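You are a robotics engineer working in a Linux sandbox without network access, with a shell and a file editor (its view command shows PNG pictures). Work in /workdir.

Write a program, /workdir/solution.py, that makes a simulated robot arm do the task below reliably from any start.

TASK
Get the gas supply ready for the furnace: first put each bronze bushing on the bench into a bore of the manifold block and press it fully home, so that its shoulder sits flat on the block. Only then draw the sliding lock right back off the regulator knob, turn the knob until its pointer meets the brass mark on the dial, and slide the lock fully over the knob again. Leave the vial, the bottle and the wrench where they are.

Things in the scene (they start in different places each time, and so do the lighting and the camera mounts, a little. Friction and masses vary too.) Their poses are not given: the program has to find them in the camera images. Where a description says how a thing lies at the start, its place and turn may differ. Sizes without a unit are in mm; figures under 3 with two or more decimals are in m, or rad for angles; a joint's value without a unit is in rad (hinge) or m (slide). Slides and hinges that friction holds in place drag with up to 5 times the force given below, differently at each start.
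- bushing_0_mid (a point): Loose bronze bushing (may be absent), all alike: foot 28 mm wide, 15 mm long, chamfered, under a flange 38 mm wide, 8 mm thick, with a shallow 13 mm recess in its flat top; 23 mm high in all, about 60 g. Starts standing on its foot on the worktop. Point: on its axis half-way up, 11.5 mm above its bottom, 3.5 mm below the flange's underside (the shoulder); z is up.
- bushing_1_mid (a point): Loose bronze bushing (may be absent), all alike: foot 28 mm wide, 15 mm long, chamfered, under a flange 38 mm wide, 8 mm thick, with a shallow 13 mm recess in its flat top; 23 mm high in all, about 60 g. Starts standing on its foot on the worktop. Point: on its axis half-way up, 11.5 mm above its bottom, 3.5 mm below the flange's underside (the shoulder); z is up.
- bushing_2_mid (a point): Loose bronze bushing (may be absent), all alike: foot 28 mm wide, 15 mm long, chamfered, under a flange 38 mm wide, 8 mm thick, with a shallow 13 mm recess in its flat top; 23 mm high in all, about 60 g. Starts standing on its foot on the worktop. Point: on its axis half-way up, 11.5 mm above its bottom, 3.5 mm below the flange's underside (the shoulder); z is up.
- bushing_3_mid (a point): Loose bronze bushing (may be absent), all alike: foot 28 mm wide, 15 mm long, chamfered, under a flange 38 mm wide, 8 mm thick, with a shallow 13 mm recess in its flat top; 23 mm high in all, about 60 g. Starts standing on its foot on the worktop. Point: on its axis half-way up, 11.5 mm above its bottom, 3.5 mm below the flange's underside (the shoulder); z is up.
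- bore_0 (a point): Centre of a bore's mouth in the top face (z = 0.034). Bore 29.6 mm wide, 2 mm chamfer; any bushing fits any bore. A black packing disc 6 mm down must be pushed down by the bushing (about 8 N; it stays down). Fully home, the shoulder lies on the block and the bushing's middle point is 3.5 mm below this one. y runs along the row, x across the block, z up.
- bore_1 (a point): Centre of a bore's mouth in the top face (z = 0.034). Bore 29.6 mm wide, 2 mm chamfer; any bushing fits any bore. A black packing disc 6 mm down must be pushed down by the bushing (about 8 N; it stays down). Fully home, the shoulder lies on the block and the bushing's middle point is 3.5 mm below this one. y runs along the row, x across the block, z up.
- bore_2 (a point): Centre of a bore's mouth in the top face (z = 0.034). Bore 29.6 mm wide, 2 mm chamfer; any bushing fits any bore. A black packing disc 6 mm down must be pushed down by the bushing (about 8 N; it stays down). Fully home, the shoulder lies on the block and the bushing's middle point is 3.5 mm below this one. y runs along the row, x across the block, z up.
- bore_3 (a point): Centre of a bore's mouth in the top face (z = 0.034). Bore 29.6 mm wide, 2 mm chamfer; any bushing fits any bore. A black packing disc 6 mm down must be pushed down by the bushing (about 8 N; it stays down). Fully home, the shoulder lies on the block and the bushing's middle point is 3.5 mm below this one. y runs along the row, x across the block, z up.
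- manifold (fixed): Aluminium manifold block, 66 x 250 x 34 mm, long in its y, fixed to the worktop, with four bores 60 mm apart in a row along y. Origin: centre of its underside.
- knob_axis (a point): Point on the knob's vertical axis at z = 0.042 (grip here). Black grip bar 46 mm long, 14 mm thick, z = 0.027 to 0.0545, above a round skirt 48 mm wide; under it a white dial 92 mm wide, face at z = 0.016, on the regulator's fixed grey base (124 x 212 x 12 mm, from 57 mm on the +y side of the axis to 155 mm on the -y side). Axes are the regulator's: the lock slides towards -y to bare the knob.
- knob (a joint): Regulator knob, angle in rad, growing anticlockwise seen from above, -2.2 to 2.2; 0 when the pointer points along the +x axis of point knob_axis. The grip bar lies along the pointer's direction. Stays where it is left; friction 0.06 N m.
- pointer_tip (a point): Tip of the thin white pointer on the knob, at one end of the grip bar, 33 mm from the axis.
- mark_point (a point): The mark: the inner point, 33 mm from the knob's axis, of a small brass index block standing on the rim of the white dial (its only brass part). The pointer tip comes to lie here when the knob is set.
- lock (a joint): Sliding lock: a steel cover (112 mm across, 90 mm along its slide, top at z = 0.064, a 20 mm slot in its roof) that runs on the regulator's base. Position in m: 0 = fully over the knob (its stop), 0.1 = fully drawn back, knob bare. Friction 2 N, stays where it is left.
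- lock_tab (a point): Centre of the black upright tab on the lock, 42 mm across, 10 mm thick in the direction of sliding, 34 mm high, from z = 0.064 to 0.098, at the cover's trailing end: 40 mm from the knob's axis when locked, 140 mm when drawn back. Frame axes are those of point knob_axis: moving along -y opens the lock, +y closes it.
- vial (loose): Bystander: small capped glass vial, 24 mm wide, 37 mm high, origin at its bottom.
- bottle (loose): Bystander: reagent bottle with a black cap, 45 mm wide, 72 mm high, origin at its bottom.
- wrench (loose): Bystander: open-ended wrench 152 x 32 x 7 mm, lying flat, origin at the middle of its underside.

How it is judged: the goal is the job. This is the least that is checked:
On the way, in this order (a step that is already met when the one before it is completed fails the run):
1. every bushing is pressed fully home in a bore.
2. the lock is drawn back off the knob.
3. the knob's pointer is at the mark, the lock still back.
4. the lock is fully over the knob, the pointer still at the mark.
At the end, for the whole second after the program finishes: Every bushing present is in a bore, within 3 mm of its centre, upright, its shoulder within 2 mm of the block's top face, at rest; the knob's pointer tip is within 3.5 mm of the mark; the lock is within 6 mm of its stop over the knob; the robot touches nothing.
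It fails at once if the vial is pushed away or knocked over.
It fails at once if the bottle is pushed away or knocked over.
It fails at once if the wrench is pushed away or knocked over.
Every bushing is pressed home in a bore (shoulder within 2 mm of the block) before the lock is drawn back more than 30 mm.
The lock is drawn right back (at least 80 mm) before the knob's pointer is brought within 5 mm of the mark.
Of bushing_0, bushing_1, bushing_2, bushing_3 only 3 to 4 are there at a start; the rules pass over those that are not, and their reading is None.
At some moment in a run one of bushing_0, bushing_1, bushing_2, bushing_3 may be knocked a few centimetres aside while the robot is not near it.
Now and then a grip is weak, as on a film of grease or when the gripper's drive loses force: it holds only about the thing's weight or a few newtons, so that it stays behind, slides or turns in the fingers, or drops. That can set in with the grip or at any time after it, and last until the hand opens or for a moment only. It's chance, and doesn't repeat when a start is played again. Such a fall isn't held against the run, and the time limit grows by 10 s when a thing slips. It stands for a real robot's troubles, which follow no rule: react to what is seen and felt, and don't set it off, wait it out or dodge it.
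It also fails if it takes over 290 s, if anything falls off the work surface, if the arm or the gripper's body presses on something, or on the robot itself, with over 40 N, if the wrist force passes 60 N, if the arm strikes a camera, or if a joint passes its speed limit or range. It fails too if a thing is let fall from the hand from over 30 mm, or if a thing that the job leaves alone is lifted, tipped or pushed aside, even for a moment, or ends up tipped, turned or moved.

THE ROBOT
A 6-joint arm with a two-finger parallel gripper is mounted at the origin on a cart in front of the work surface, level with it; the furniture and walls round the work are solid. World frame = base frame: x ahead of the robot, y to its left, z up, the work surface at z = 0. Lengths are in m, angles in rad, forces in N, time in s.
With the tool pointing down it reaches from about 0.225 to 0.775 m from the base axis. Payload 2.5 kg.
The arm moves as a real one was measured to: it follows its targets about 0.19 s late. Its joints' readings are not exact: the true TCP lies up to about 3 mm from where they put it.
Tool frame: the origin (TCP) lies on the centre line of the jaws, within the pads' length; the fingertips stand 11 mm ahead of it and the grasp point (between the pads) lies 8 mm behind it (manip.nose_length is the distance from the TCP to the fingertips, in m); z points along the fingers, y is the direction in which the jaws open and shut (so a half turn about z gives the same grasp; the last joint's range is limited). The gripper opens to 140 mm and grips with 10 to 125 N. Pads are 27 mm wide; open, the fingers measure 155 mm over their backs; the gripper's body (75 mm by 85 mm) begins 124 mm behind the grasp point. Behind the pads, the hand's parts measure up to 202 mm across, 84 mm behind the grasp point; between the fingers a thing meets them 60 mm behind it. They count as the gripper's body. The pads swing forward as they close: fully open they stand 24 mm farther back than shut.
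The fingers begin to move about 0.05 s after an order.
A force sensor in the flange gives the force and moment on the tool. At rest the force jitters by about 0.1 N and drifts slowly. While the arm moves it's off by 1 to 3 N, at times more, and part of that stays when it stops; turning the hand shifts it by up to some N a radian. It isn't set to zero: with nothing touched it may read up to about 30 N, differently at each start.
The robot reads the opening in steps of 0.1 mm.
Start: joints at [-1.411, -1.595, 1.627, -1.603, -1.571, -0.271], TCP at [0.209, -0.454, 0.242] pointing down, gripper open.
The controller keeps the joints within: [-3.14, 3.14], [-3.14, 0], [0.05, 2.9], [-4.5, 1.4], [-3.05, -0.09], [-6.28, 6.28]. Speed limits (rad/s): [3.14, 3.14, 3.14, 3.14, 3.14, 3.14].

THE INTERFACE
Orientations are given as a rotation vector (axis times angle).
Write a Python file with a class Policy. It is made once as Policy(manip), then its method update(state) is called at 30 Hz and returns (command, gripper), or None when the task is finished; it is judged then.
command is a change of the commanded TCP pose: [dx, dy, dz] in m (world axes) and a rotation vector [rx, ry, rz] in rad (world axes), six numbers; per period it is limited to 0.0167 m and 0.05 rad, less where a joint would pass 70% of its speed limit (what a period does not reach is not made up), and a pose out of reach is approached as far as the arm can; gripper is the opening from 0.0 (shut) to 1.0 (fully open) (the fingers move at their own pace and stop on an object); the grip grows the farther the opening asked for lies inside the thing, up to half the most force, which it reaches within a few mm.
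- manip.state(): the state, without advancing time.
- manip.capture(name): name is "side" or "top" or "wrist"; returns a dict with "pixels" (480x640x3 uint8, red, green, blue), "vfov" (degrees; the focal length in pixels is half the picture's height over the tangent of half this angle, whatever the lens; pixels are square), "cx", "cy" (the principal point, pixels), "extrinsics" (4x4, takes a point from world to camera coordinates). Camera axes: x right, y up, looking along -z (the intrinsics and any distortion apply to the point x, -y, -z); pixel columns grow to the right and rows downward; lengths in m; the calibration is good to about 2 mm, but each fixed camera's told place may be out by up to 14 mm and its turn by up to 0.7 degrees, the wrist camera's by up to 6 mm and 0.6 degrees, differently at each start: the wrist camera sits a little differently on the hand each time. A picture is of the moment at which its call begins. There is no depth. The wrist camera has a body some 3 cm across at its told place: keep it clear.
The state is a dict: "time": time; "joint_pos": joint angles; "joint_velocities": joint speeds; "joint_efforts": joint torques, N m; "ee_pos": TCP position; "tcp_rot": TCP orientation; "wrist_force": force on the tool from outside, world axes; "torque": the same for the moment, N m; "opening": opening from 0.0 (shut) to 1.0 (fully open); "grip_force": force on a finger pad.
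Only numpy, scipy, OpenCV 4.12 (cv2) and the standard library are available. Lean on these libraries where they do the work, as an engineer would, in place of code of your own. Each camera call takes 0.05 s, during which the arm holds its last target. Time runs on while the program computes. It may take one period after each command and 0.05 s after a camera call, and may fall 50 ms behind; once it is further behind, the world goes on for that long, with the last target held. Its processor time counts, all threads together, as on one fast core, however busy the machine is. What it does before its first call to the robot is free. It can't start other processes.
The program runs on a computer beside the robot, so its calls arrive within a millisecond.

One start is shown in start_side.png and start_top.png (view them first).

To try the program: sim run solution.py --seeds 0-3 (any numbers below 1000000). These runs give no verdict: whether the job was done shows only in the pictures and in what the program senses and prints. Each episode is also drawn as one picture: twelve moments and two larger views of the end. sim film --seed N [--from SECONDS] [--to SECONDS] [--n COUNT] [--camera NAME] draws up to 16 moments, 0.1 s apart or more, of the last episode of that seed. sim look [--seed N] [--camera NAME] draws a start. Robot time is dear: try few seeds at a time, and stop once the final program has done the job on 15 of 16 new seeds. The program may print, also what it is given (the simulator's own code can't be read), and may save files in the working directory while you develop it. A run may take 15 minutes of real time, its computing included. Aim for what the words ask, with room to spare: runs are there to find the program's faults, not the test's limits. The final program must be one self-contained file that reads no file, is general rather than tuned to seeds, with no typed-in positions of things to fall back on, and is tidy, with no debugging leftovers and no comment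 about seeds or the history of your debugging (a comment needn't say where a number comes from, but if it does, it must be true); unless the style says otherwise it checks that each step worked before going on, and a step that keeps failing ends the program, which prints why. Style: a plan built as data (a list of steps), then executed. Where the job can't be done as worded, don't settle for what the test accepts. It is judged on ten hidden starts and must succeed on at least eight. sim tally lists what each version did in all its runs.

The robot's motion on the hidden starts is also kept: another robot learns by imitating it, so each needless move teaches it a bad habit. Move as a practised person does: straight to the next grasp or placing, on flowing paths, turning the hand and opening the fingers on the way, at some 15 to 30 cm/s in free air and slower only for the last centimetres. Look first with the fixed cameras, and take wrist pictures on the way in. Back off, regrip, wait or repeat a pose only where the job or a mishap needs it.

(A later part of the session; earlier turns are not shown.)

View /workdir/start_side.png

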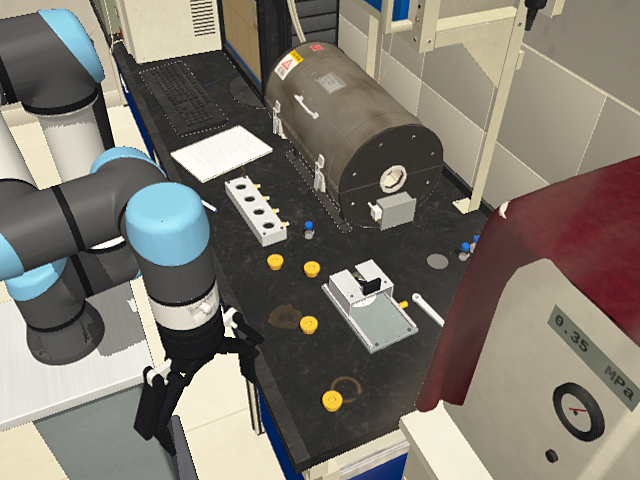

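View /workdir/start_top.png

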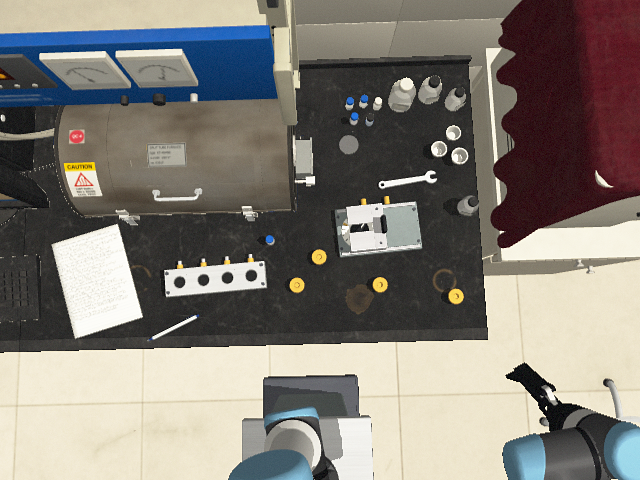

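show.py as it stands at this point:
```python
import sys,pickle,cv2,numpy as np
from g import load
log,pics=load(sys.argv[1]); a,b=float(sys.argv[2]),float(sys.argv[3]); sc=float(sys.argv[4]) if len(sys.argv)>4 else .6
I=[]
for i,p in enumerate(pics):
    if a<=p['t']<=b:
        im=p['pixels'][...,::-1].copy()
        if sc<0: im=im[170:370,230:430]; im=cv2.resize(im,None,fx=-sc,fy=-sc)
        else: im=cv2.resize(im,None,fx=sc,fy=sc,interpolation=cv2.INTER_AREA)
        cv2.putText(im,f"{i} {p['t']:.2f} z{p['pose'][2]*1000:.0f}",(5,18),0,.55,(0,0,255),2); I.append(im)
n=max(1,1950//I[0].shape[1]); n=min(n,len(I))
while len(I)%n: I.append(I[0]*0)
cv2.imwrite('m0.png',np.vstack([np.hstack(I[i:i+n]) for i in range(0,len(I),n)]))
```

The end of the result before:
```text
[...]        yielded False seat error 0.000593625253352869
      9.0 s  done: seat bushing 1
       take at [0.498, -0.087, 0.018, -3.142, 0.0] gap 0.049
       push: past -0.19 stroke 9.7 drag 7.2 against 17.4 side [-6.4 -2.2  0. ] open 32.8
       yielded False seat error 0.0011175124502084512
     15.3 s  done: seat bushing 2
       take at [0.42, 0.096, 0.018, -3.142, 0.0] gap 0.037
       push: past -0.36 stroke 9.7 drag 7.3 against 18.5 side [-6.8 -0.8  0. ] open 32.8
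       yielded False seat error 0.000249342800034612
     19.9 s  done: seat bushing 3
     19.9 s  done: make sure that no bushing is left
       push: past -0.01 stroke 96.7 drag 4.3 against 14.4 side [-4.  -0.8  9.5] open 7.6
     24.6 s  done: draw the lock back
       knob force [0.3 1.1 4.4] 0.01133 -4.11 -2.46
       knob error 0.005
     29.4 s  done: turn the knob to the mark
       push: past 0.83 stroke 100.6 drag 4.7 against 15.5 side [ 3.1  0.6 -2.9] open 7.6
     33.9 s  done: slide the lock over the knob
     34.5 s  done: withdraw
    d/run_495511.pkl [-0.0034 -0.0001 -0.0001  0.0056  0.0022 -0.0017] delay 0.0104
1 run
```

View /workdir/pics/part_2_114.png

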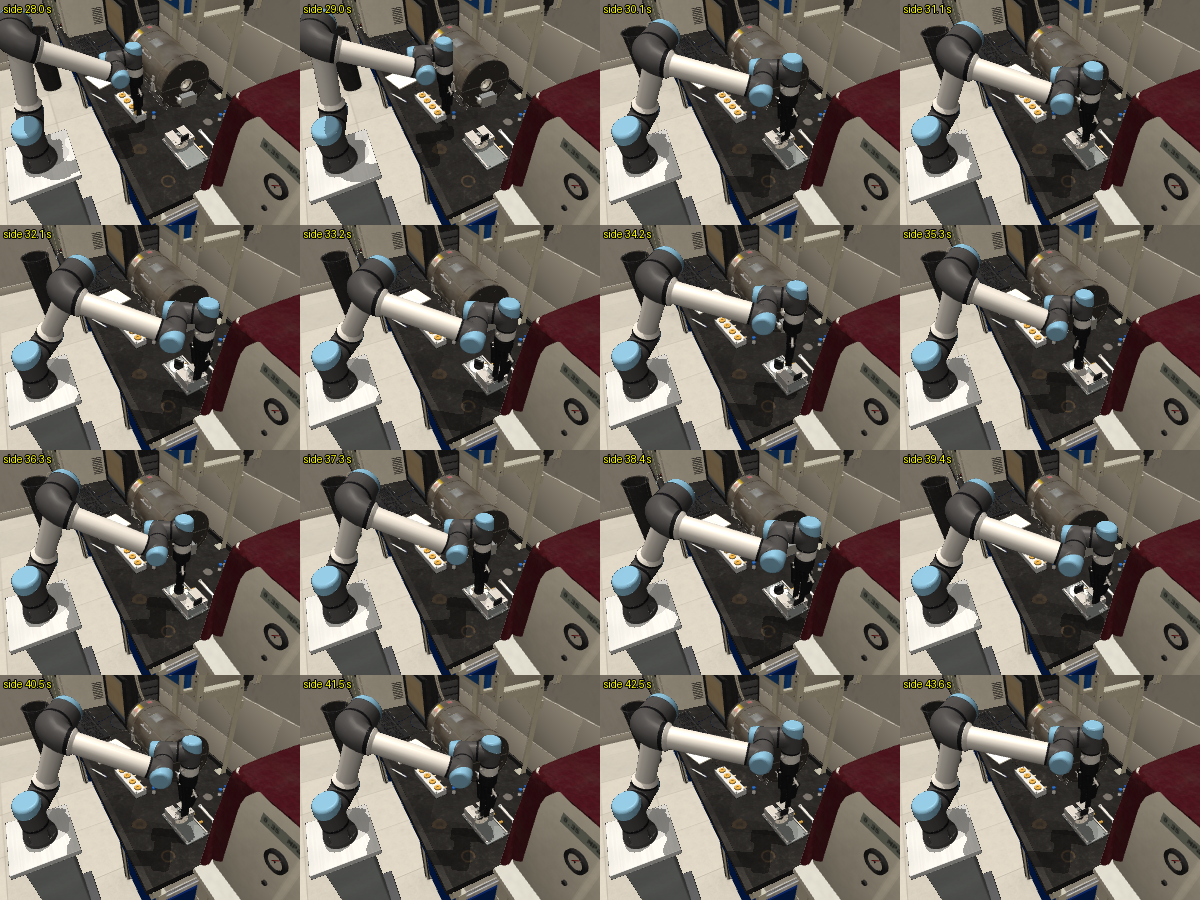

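```bash
cd /workdir && sim film --seed 120 --from 2.6 --to 4.4 --n 4 --camera top | tail -1; python show.py d/run_495511.pkl 0 3.8 0.6
```

View /workdir/m0.png

```text
picture: /workdir/pics/part_3_120.png
```

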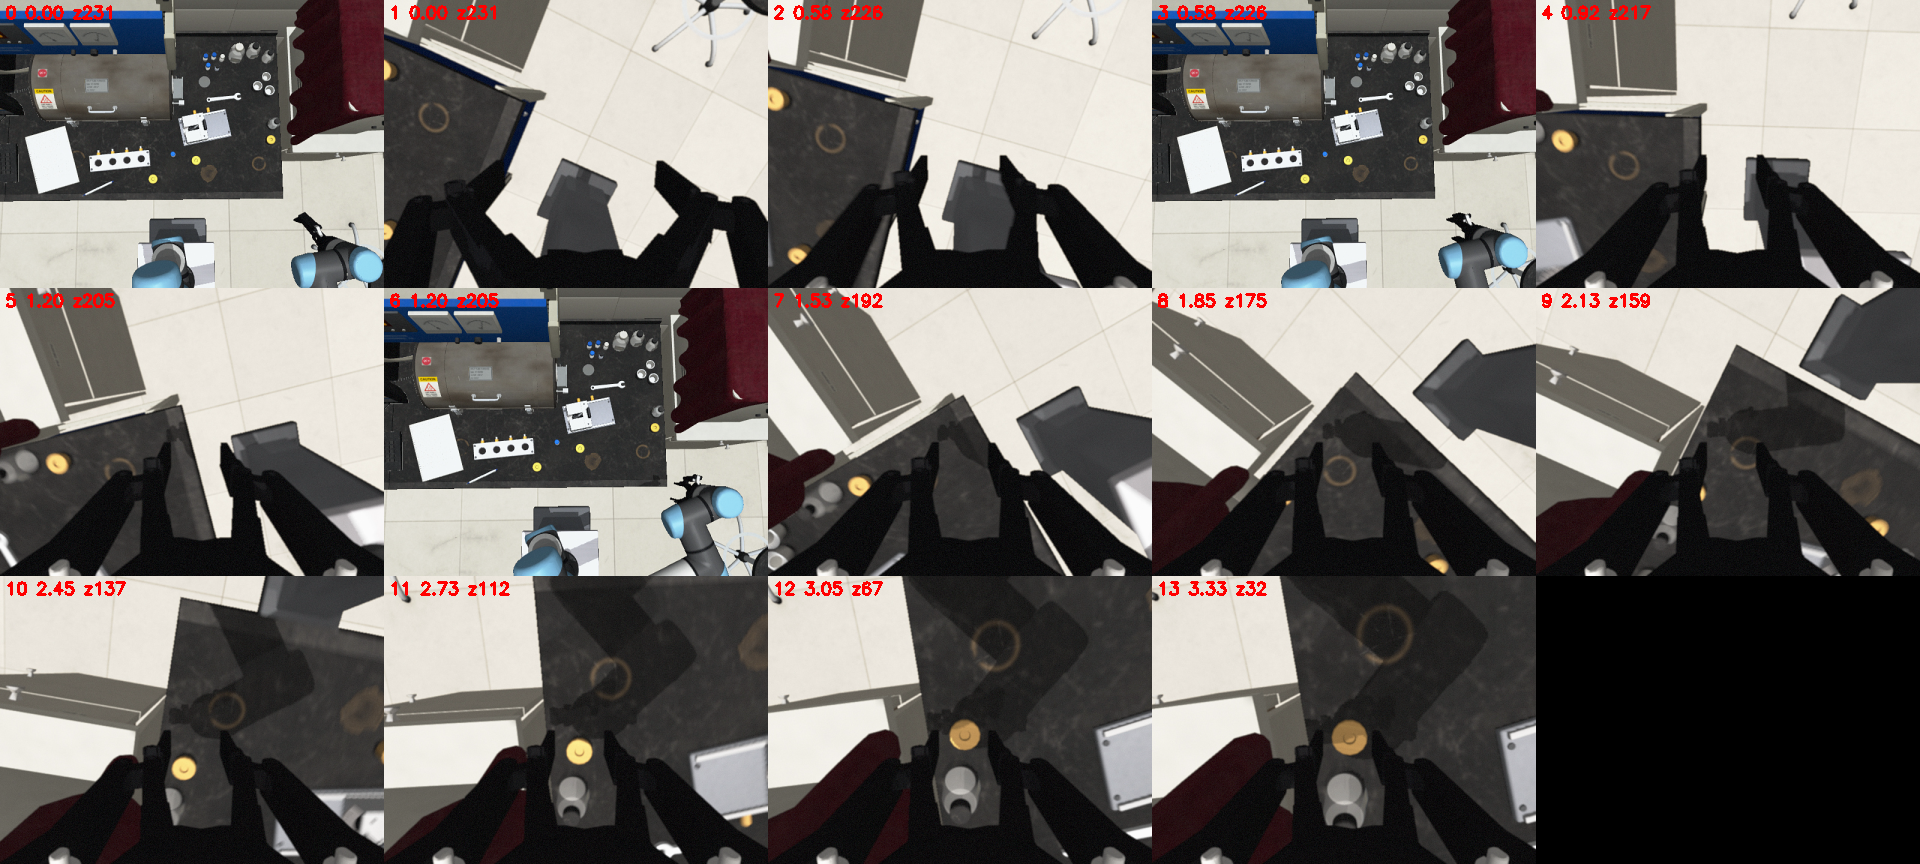

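```bash
cd /workdir && md5sum solution.py; for s in 200-201 202-203 204-205 206-207; do sim run solution.py --seeds $s > f_$s.log 2>&1 & done; wait; cat f_20[0-6]*.log
```

```text
f83b53a0200d76b53fa86410cef6ca4c  solution.py
seed 200: ran (43.1 s, 0.07 s of it while the program computed)
  peaks (forces smoothed over 0.04 s; joint_speed as a share of its limit): {'wrist_N': 25.04, 'joint_speed': 0.46}
  printed:
      8.1 s  done: seat bushing 1
     16.8 s  done: seat bushing 2
     22.2 s  done: seat bushing 3
     27.0 s  done: seat bushing 4
     27.0 s  done: make sure that no bushing is left
     31.8 s  done: draw the lock back
     36.8 s  done: turn the knob to the mark
     41.2 s  done: slide the lock over the knob
     41.8 s  done: withdraw
seed 201: ran (45.68 s, 0.09 s of it while the program computed)
  peaks (forces smoothed over 0.04 s; joint_speed as a share of its limit): {'wrist_N': 26.88, 'joint_speed': 0.44}
  printed:
      8.4 s  done: seat bushing 1
     15.9 s  the bushing may not be home: pressing it with the fingertips
     18.4 s  done: seat bushing 2
     24.2 s  done: seat bushing 3
     28.9 s  done: seat bushing 4
     28.9 s  done: make sure that no bushing is left
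     33.7 s  done: draw the lock back
     39.0 s  done: turn the knob to the mark
     43.7 s  done: slide the lock over the knob
     44.4 s  done: withdraw
seed 200 drawn, picture: /workdir/pics/film_46_200.png
seed 201 drawn, picture: /workdir/pics/film_46_201.png
2 run
seed 202: ran (43.88 s, 0.12 s of it while the program computed)
  peaks (forces smoothed over 0.04 s; joint_speed as a share of its limit): {'wrist_N': 28.22, 'joint_speed': 0.45}
  printed:
      8.9 s  the bushing may not be home: pressing it with the fingertips
     11.4 s  done: seat bushing 1
     19.2 s  done: seat bushing 2
     24.8 s  the bushing may not be home: pressing it with the fingertips
     27.3 s  done: seat bushing 3
     27.3 s  done: make sure that no bushing is left
     32.1 s  done: draw the lock back
     37.2 s  done: turn the knob to the mark
     42.0 s  done: slide the lock over the knob
     42.6 s  done: withdraw
seed 203: ran (34.08 s, 0.07 s of it while the program computed)
  peaks (forces smoothed over 0.04 s; joint_speed as a share of its limit): {'wrist_N': 21.28, 'joint_speed': 0.45}
  printed:
      8.2 s  done: seat bushing 1
     14.1 s  done: seat bushing 2
     19.0 s  done: seat bushing 3
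     19.0 s  done: make sure that no bushing is left
     23.9 s  done: draw the lock back
     27.9 s  done: turn the knob to the mark
     32.1 s  done: slide the lock over the knob
     32.8 s  done: withdraw
seed 202 drawn, picture: /workdir/pics/film_44_202.png
seed 203 drawn, picture: /workdir/pics/film_44_203.png
2 run
seed 204: ran (35.38 s, 0.1 s of it while the program computed)
  peaks (forces smoothed over 0.04 s; joint_speed as a share of its limit): {'wrist_N': 20.6, 'joint_speed': 0.44}
  printed:
      8.3 s  done: seat bushing 1
     14.4 s  done: seat bushing 2
     19.4 s  done: seat bushing 3
     19.4 s  done: make sure that no bushing is left
     24.4 s  done: draw the lock back
     29.1 s  done: turn the knob to the mark
     33.5 s  done: slide the lock over the knob
     34.1 s  done: withdraw
seed 205: ran (44.69 s, 0.07 s of it while the program computed)
  peaks (forces smoothed over 0.04 s; joint_speed as a share of its limit): {'wrist_N': 23.18, 'joint_speed': 0.45}
  printed:
      8.5 s  done: seat bushing 1
     16.5 s  done: seat bushing 2
     23.2 s  done: seat bushing 3
     28.2 s  done: seat bushing 4
     28.2 s  done: make sure that no bushing is left
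     33.3 s  done: draw the lock back
     38.2 s  done: turn the knob to the mark
     42.8 s  done: slide the lock over the knob
     43.4 s  done: withdraw
seed 204 drawn, picture: /workdir/pics/film_50_204.png
seed 205 drawn, picture: /workdir/pics/film_50_205.png
2 run
seed 206: ran (45.25 s, 0.07 s of it while the program computed)
  peaks (forces smoothed over 0.04 s; joint_speed as a share of its limit): {'wrist_N': 22.94, 'joint_speed': 0.45}
  printed:
      8.3 s  done: seat bushing 1
     17.1 s  done: seat bushing 2
     23.4 s  done: seat bushing 3
     28.4 s  done: seat bushing 4
     28.4 s  done: make sure that no bushing is left
     33.7 s  done: draw the lock back
     38.6 s  done: turn the knob to the mark
     43.3 s  done: slide the lock over the knob
     44.0 s  done: withdraw
seed 207: ran (42.73 s, 0.09 s of it while the program computed)
  peaks (forces smoothed over 0.04 s; joint_speed as a share of its limit): {'wrist_N': 21.3, 'joint_speed': 0.46}
  printed:
      8.0 s  done: seat bushing 1
     16.2 s  done: seat bushing 2
     22.0 s  done: seat bushing 3
     27.2 s  done: seat bushing 4
     27.2 s  done: make sure that no bushing is left
     31.5 s  done: draw the lock back
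     36.3 s  done: turn the knob to the mark
     40.8 s  done: slide the lock over the knob
     41.4 s  done: withdraw
seed 206 drawn, picture: /workdir/pics/film_48_206.png
seed 207 drawn, picture: /workdir/pics/film_48_207.png
2 run
```

```bash
cd /workdir && sim film --seed 202 --from 6.5 --to 11 --n 8 --camera wrist | tail -1; (sim run dev.py --seeds 202 > o1 & sim run dev.py --seeds 201 > o2 & wait); cat o1 o2 | grep -v " dial " | sed 's/np.float64//g'
```

```text
picture: /workdir/pics/part_4_202.png
seed 202: ran (38.83 s, 0.05 s of it while the program computed)
  peaks (forces smoothed over 0.04 s; joint_speed as a share of its limit): {'wrist_N': 22.1, 'joint_speed': 0.45}
  printed:
       take at [0.422, -0.425, 0.018, -3.142, 0.0] gap 0.058
       grip 33.0 61.5
       push: past 0.07 stroke 9.8 drag 7.0 against 17.7 side [-7.8 -3.3  0. ] open 32.9
       in hand [ 0.04 -0.84] [-0.42  0.14  4.66]
       yielded False seat error 0.0005950875317413397
      8.6 s  done: seat bushing 1
       take at [0.519, -0.276, 0.018, -3.142, 0.0] gap 0.042
       grip 33.0 61.4
       push: past 0.13 stroke 9.5 drag 7.2 against 19.3 side [-7.1 -2.1  0. ] open 32.9
       in hand [ 0.13 -1.72] [-0.75  0.2   4.62]
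       yielded False seat error 0.0009384397495661561
     16.4 s  done: seat bushing 2
       take at [0.509, -0.002, 0.018, -3.142, 0.0] gap 0.027
       grip 32.9 61.0
       push: past -0.16 stroke 9.8 drag 7.1 against 18.5 side [-7.7 -2.   0. ] open 32.8
       in hand [ 0.36 -1.75] [-0.44  0.19  4.68]
       yielded False seat error 0.000758722163745278
     21.9 s  done: seat bushing 3
     21.9 s  done: make sure that no bushing is left
       grip 7.6 61.4
       push: past 1.44 stroke 93.7 drag 7.1 against 18.5 side [-4.3 -0.7 10.1] open 7.6
     26.9 s  done: draw the lock back
       grip 11.3 60.9
       knob force [0.6 1.2 2.6] 0.01133 -4.01 -2.13
       knob error 0.011
     32.0 s  done: turn the knob to the mark
       grip 7.6 61.4
       push: past 0.62 stroke 100.6 drag 6.8 against 17.3 side [ 1.1  0.2 -2.3] open 7.6
     36.7 s  done: slide the lock over the knob
     37.3 s  done: withdraw
    d/run_519077.pkl [-0.0046 -0.0048 -0.0025  0.0006 -0.0049  0.0034] delay 0.0
seed 202 drawn, picture: /workdir/pics/film_52_202.png
1 run
seed 201: ran (43.19 s, 0.17 s of it while the program computed)
  peaks (forces smoothed over 0.04 s; joint_speed as a share of its limit): {'wrist_N': 22.8, 'joint_speed': 0.44}
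  printed:
       take at [0.553, -0.312, 0.018, -2.88, 0.0] gap 0.015
       grip 33.0 61.6
       push: past -0.00 stroke 9.5 drag 7.1 against 17.6 side [-5.9 -2.1  0. ] open 32.9
       in hand [-0.08 -0.98] [0.69 0.11 4.59]
       yielded False seat error 0.00038410855025411146
      8.3 s  done: seat bushing 1
       take at [0.49, -0.19, 0.018, -3.142, 0.013] gap 0.069
       grip 32.9 61.1
       push: past -0.42 stroke 9.5 drag 7.1 against 17.2 side [-5.9 -2.1  0. ] open 32.8
       in hand [-0.04 -1.54] [-0.44  0.14  4.51]
       yielded False seat error 0.0005477497301271298
     15.6 s  done: seat bushing 2
       take at [0.463, -0.027, 0.018, -3.142, 0.039] gap 0.039
       grip 32.9 60.9
       push: past -0.57 stroke 9.7 drag 7.0 against 18.6 side [-8.5 -2.2  0. ] open 32.8
       in hand [-0.08 -0.91] [-0.07  0.09  4.43]
       yielded False seat error 8.164790546045223e-05
     21.5 s  done: seat bushing 3
       take at [0.512, 0.086, 0.018, -3.142, 0.066] gap 0.014
       grip 32.8 61.1
       push: past -0.25 stroke 9.6 drag 7.2 against 19.5 side [-8.  -0.3  0. ] open 32.8
       in hand [-0.13 -0.99] [-0.24 -0.01  4.22]
       yielded False seat error 0.0001508306212070309
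     26.2 s  done: seat bushing 4
     26.2 s  done: make sure that no bushing is left
       grip 7.6 61.4
       push: past 0.98 stroke 100.7 drag 9.5 against 20.3 side [-3.6  0.2  8.3] open 7.6
     31.0 s  done: draw the lock back
       grip 11.3 61.0
       knob force [0.5 0.5 3.7] 0.01133 -4.48 -2.61
       knob error -0.008
     36.3 s  done: turn the knob to the mark
       grip 7.6 61.4
       push: past 0.88 stroke 100.8 drag 9.5 against 20.0 side [ 1.1 -0.1 -1.1] open 7.6
     41.0 s  done: slide the lock over the knob
     41.6 s  done: withdraw
    d/run_599804.pkl [-0.0022 -0.0012 -0.0012  0.001  -0.0029 -0.0073] delay -0.0
seed 201 drawn, picture: /workdir/pics/film_51_201.png
1 run
```

View /workdir/pics/part_4_202.png

View /workdir/pics/film_44_202.png

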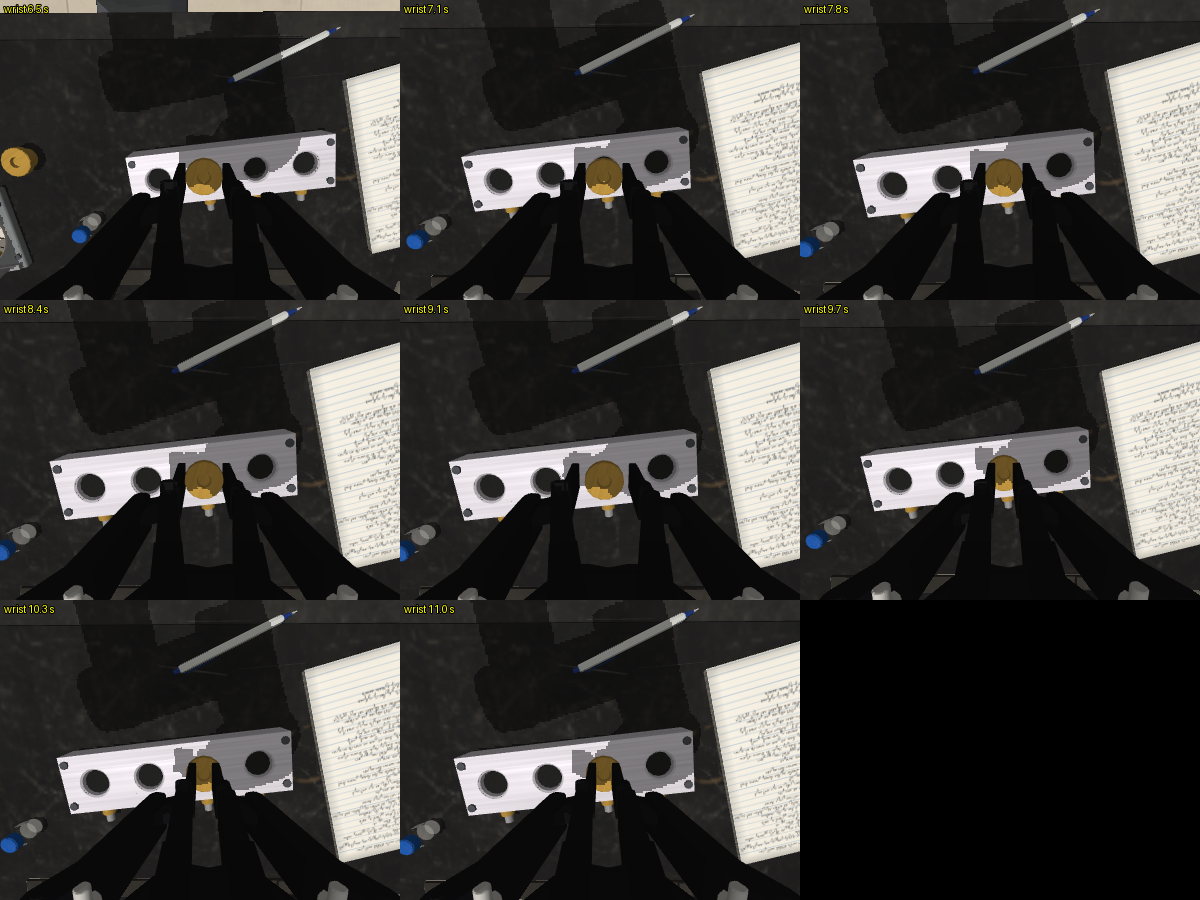

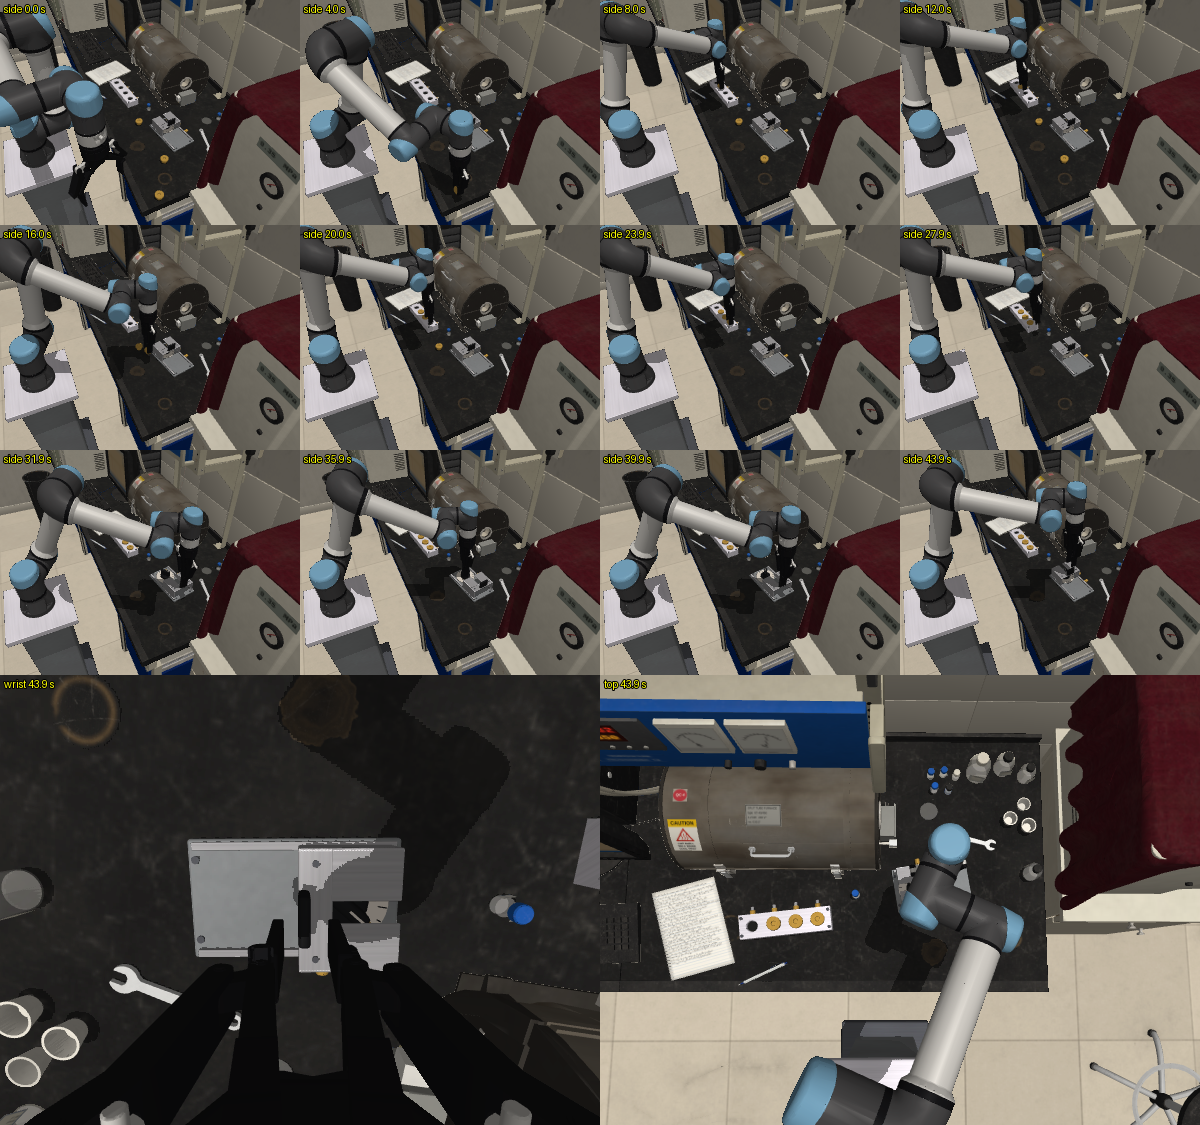

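```bash
cd /workdir && md5sum solution.py; for s in 208-209 210-211 212-213 214-215; do sim run solution.py --seeds $s > f_$s.log 2>&1 & done; wait; cat f_208*.log f_21*.log | grep -v "printed\|make sure"; sim tally | tail -4
```

```text
f83b53a0200d76b53fa86410cef6ca4c  solution.py
seed 208: ran (45.3 s, 0.1 s of it while the program computed)
  peaks (forces smoothed over 0.04 s; joint_speed as a share of its limit): {'wrist_N': 21.89, 'joint_speed': 0.46}
      8.3 s  done: seat bushing 1
     16.9 s  done: seat bushing 2
     22.6 s  done: seat bushing 3
     27.8 s  done: seat bushing 4
     32.7 s  done: draw the lock back
     38.5 s  done: turn the knob to the mark
     43.4 s  done: slide the lock over the knob
     44.0 s  done: withdraw
seed 209: ran (38.59 s, 0.16 s of it while the program computed)
  peaks (forces smoothed over 0.04 s; joint_speed as a share of its limit): {'wrist_N': 21.61, 'joint_speed': 0.44}
      8.8 s  done: seat bushing 1
     15.6 s  done: seat bushing 2
     20.9 s  done: seat bushing 3
     26.0 s  done: draw the lock back
     31.8 s  done: turn the knob to the mark
     36.7 s  done: slide the lock over the knob
     37.3 s  done: withdraw
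seed 208 drawn, picture: /workdir/pics/film_60_208.png
seed 209 drawn, picture: /workdir/pics/film_60_209.png
2 run
seed 210: ran (37.58 s)
  peaks (forces smoothed over 0.04 s; joint_speed as a share of its limit): {'wrist_N': 21.57, 'joint_speed': 0.46}
      7.8 s  done: seat bushing 1
     14.4 s  done: seat bushing 2
     21.6 s  done: seat bushing 3
     26.0 s  done: draw the lock back
     30.8 s  done: turn the knob to the mark
     35.6 s  done: slide the lock over the knob
     36.3 s  done: withdraw
seed 211: ran (37.77 s, 0.1 s of it while the program computed)
  peaks (forces smoothed over 0.04 s; joint_speed as a share of its limit): {'wrist_N': 24.83, 'joint_speed': 0.45}
      8.1 s  done: seat bushing 1
     16.2 s  done: seat bushing 2
     22.3 s  done: seat bushing 3
     27.1 s  done: draw the lock back
     31.4 s  done: turn the knob to the mark
     35.8 s  done: slide the lock over the knob
     36.5 s  done: withdraw
seed 210 drawn, picture: /workdir/pics/film_58_210.png
seed 211 drawn, picture: /workdir/pics/film_58_211.png
2 run
seed 212: ran (44.65 s, 0.1 s of it while the program computed)
  peaks (forces smoothed over 0.04 s; joint_speed as a share of its limit): {'wrist_N': 24.1, 'joint_speed': 0.45}
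      8.8 s  done: seat bushing 1
     16.8 s  done: seat bushing 2
     22.4 s  done: seat bushing 3
     27.1 s  done: seat bushing 4
     32.5 s  done: draw the lock back
     37.8 s  done: turn the knob to the mark
     42.7 s  done: slide the lock over the knob
     43.4 s  done: withdraw
seed 213: ran (44.47 s, 0.07 s of it while the program computed)
  peaks (forces smoothed over 0.04 s; joint_speed as a share of its limit): {'wrist_N': 20.5, 'joint_speed': 0.45}
      8.8 s  done: seat bushing 1
     16.7 s  done: seat bushing 2
     22.7 s  done: seat bushing 3
     27.4 s  done: seat bushing 4
     32.4 s  done: draw the lock back
     37.8 s  done: turn the knob to the mark
     42.5 s  done: slide the lock over the knob
     43.2 s  done: withdraw
seed 212 drawn, picture: /workdir/pics/film_56_212.png
seed 213 drawn, picture: /workdir/pics/film_56_213.png
2 run
seed 214: ran (34.58 s, 0.1 s of it while the program computed)
  peaks (forces smoothed over 0.04 s; joint_speed as a share of its limit): {'wrist_N': 22.15, 'joint_speed': 0.45}
      7.9 s  done: seat bushing 1
     14.4 s  done: seat bushing 2
     19.5 s  done: seat bushing 3
     24.3 s  done: draw the lock back
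     28.2 s  done: turn the knob to the mark
     32.6 s  done: slide the lock over the knob
     33.3 s  done: withdraw
seed 215: ran (38.88 s)
  peaks (forces smoothed over 0.04 s; joint_speed as a share of its limit): {'wrist_N': 20.76, 'joint_speed': 0.45}
      8.8 s  done: seat bushing 1
     16.4 s  done: seat bushing 2
     22.3 s  done: seat bushing 3
     27.9 s  done: draw the lock back
     32.6 s  done: turn the knob to the mark
     37.0 s  done: slide the lock over the knob
     37.6 s  done: withdraw
seed 214 drawn, picture: /workdir/pics/film_54_214.png
seed 215 drawn, picture: /workdir/pics/film_54_215.png
2 run
version 18, dev.py: 3 runs, on seeds 114-116; peak wrist force 25 N, highest fall 0 mm, largest shift of a thing to be left alone 0 mm
version 19, devB.py: 1 runs, on seeds 111; peak wrist force 20 N, highest fall 2 mm, largest shift of a thing to be left alone 0 mm
version 20, dev.py: 6 runs, on seeds 117-120,201-202; peak wrist force 23 N, highest fall 0 mm, largest shift of a thing to be left alone 0 mm
version 21, solution.py as it stands: 16 runs, on seeds 200-215; peak wrist force 28 N, highest fall 0 mm, largest shift of a thing to be left alone 0 mm
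```

```bash
cd /workdir && python - <<'EOF'
import re,glob,cv2,numpy as np
F=sorted((int(a),b) for f in glob.glob('f_2*.log') for a,b in re.findall(r'seed (\d+) drawn, picture: (\S+)',open(f).read()))
T=[];W=[]
for s,f in F:
    im=cv2.imread(f); t=im[675+90:675+330,690:1090].copy(); t=cv2.resize(t,None,fx=1.2,fy=1.2); cv2.putText(t,str(s),(5,20),0,.7,(0,255,255),2); T.append(t)
    w=im[675+120:675+350,130:470].copy(); w=cv2.resize(w,None,fx=1.4,fy=1.4); cv2.putText(w,str(s),(5,20),0,.7,(0,255,255),2); W.append(w)
for n,I in enumerate((T,W)): cv2.imwrite(f'm{n}.png',np.vstack([np.hstack(I[i:i+4]) for i in range(0,16,4)]))
EOF
sim film --seed 208 --from 38.4 --to 38.8 --n 1 --camera wrist | tail -1
```

View /workdir/m0.png

View /workdir/m1.png

```text
picture: /workdir/pics/part_5_208.png
```

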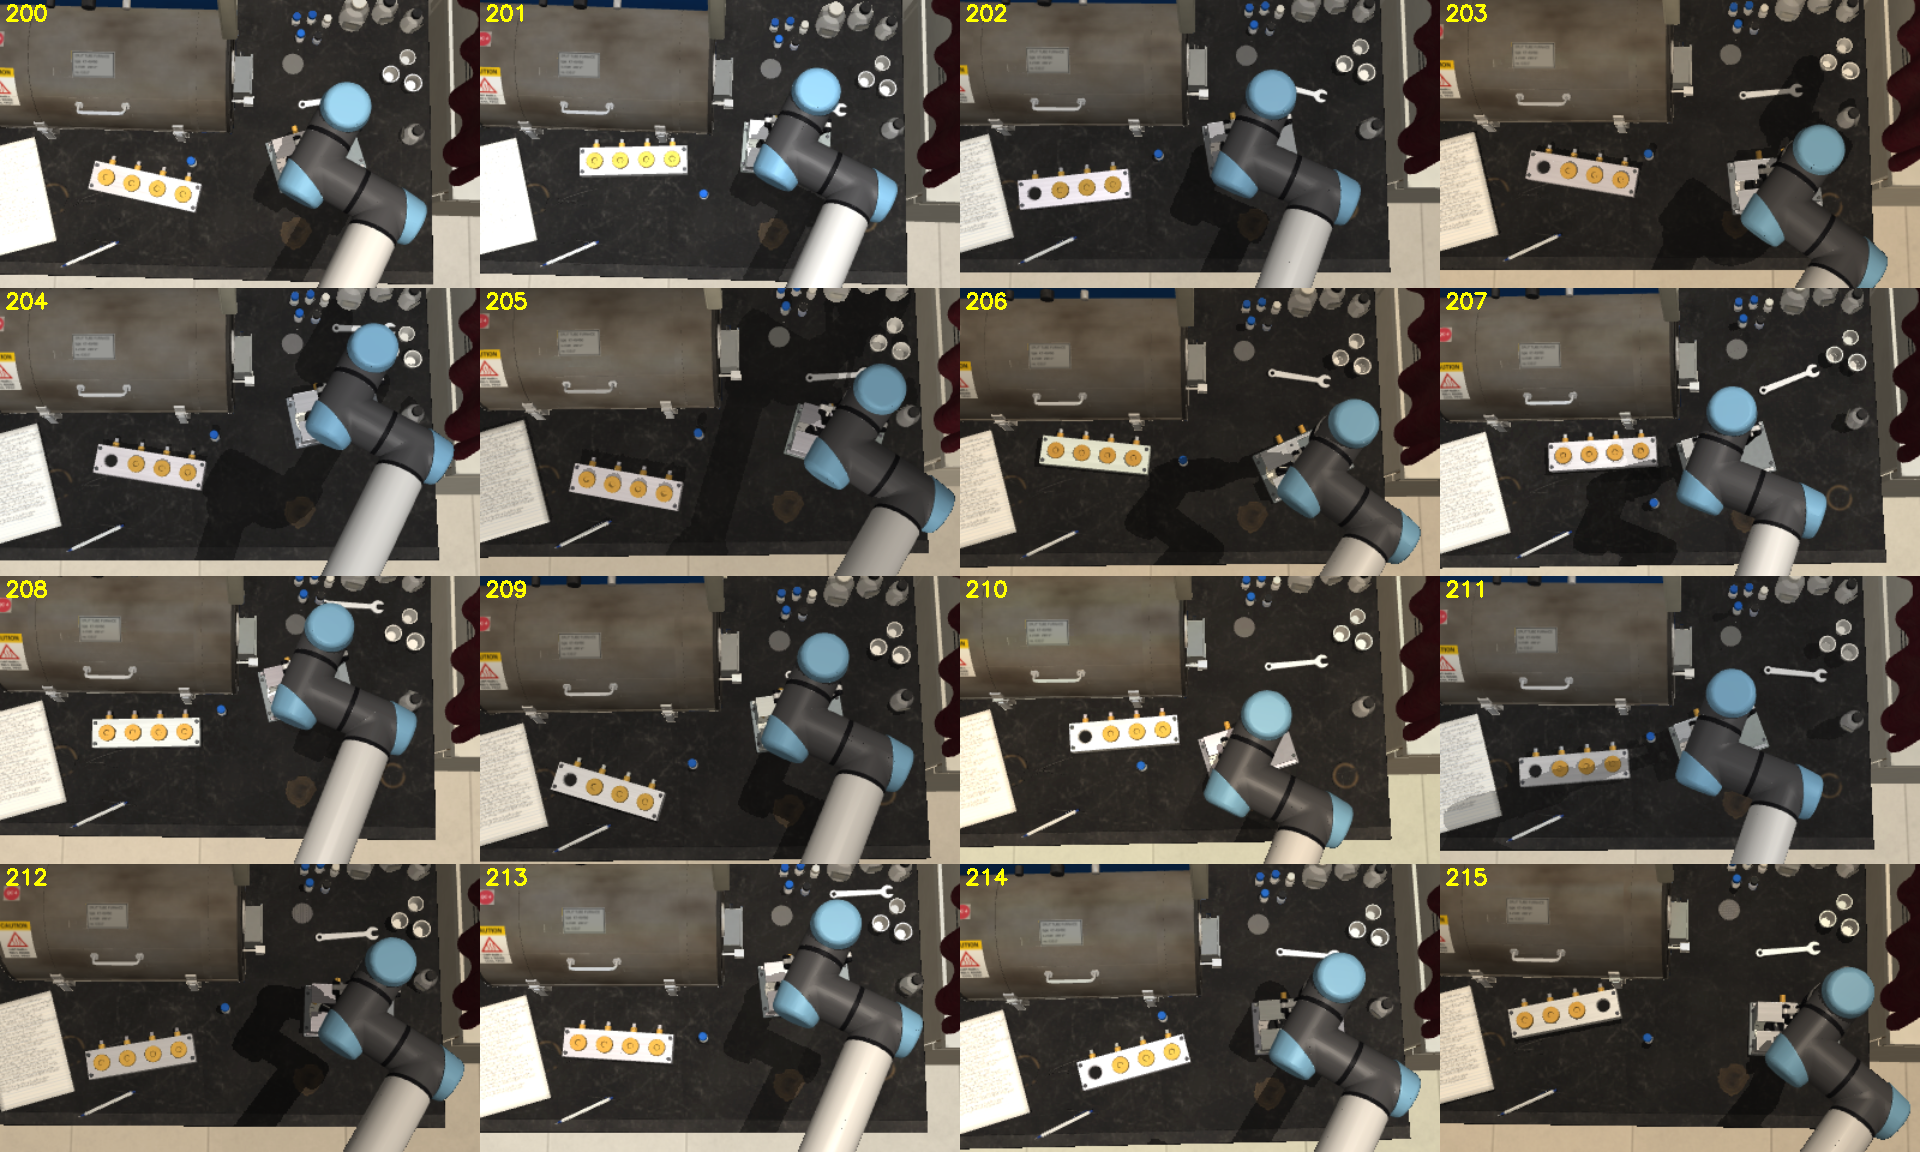

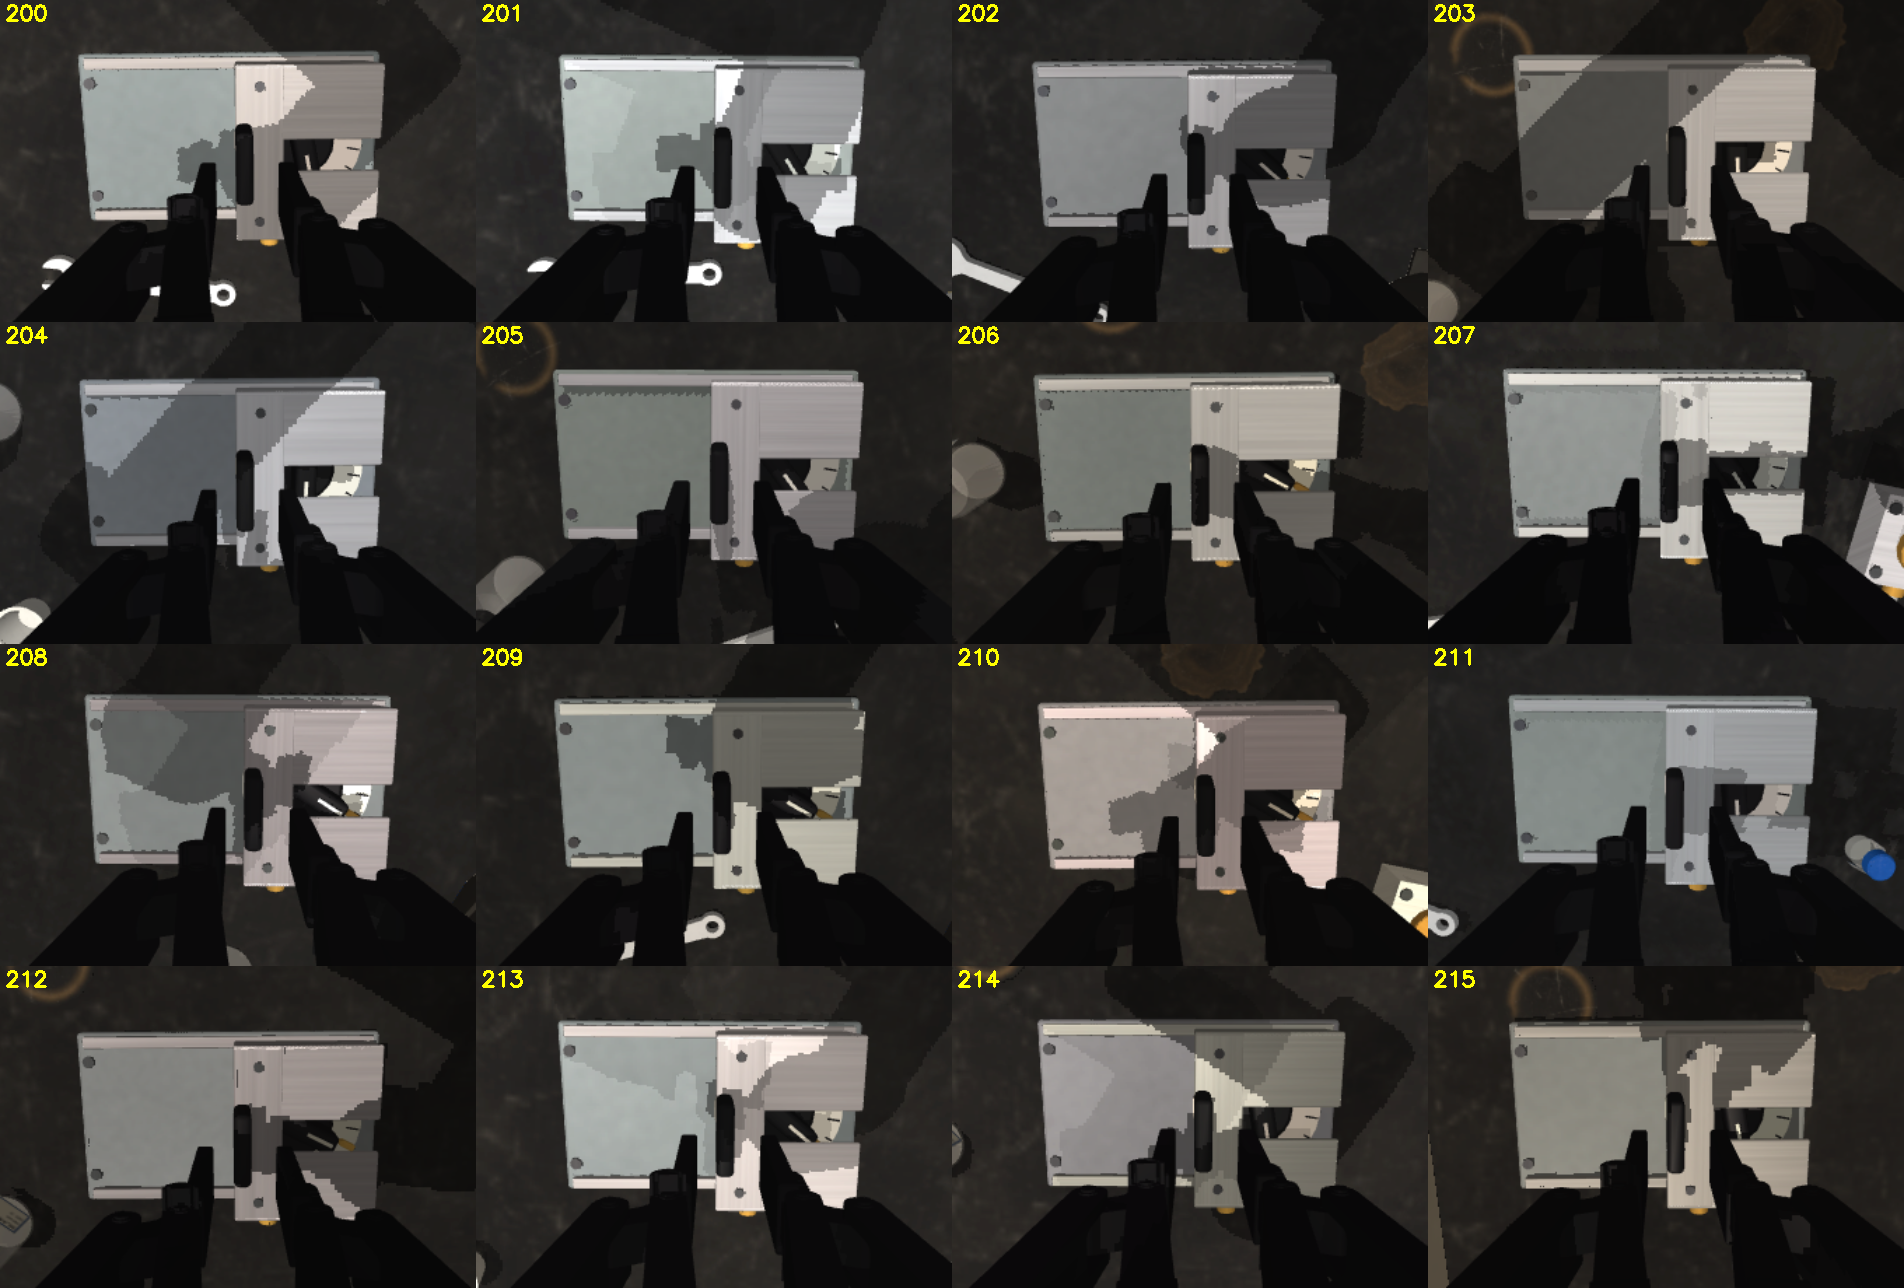

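View /workdir/pics/part_5_208.png

```bash
cd /workdir && md5sum solution.py; grep -n "^import\|^from\|open(" solution.py; grep -ci "seed\|# DEV" solution.py; grep "knob error" all.log | tail -15 | awk '{print $3}' | sort -g | sed -n '1p;$p'; sim tally | tail -10
```

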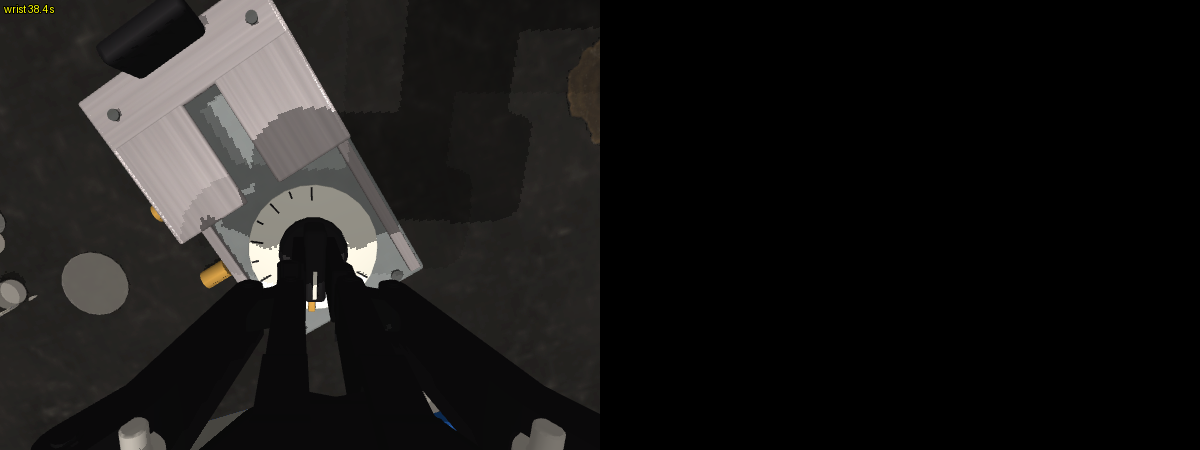

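```text
f83b53a0200d76b53fa86410cef6ca4c  solution.py
11:from collections import deque, namedtuple
13:import cv2
14:import numpy as np
15:from scipy.optimize import linear_sum_assignment
16:from scipy.spatial.transform import Rotation
0
-0.027
0.009
version 12, dev.py: 2 runs, on seeds 8,30; peak wrist force 28 N, highest fall 0 mm, largest shift of a thing to be left alone 0 mm
version 13, dev.py: 8 runs, on seeds 100-107; peak wrist force 64 N, highest fall 33 mm, largest shift of a thing to be left alone 0 mm
version 14, dev.py: 4 runs, on seeds 100,102,108-109; peak wrist force 25 N, highest fall 0 mm, largest shift of a thing to be left alone 0 mm
version 15, devB.py: 1 runs, on seeds 111; peak wrist force 1 N, highest fall 0 mm, largest shift of a thing to be left alone 0 mm
version 16, devA.py: 1 runs, on seeds 110; peak wrist force 20 N, highest fall 0 mm, largest shift of a thing to be left alone 0 mm
version 17, dev.py: 2 runs, on seeds 112-113; peak wrist force 23 N, highest fall 0 mm, largest shift of a thing to be left alone 0 mm
version 18, dev.py: 3 runs, on seeds 114-116; peak wrist force 25 N, highest fall 0 mm, largest shift of a thing to be left alone 0 mm
version 19, devB.py: 1 runs, on seeds 111; peak wrist force 20 N, highest fall 2 mm, largest shift of a thing to be left alone 0 mm
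version 20, dev.py: 6 runs, on seeds 117-120,201-202; peak wrist force 23 N, highest fall 0 mm, largest shift of a thing to be left alone 0 mm
version 21, solution.py as it stands: 16 runs, on seeds 200-215; peak wrist force 28 N, highest fall 0 mm, largest shift of a thing to be left alone 0 mm
```

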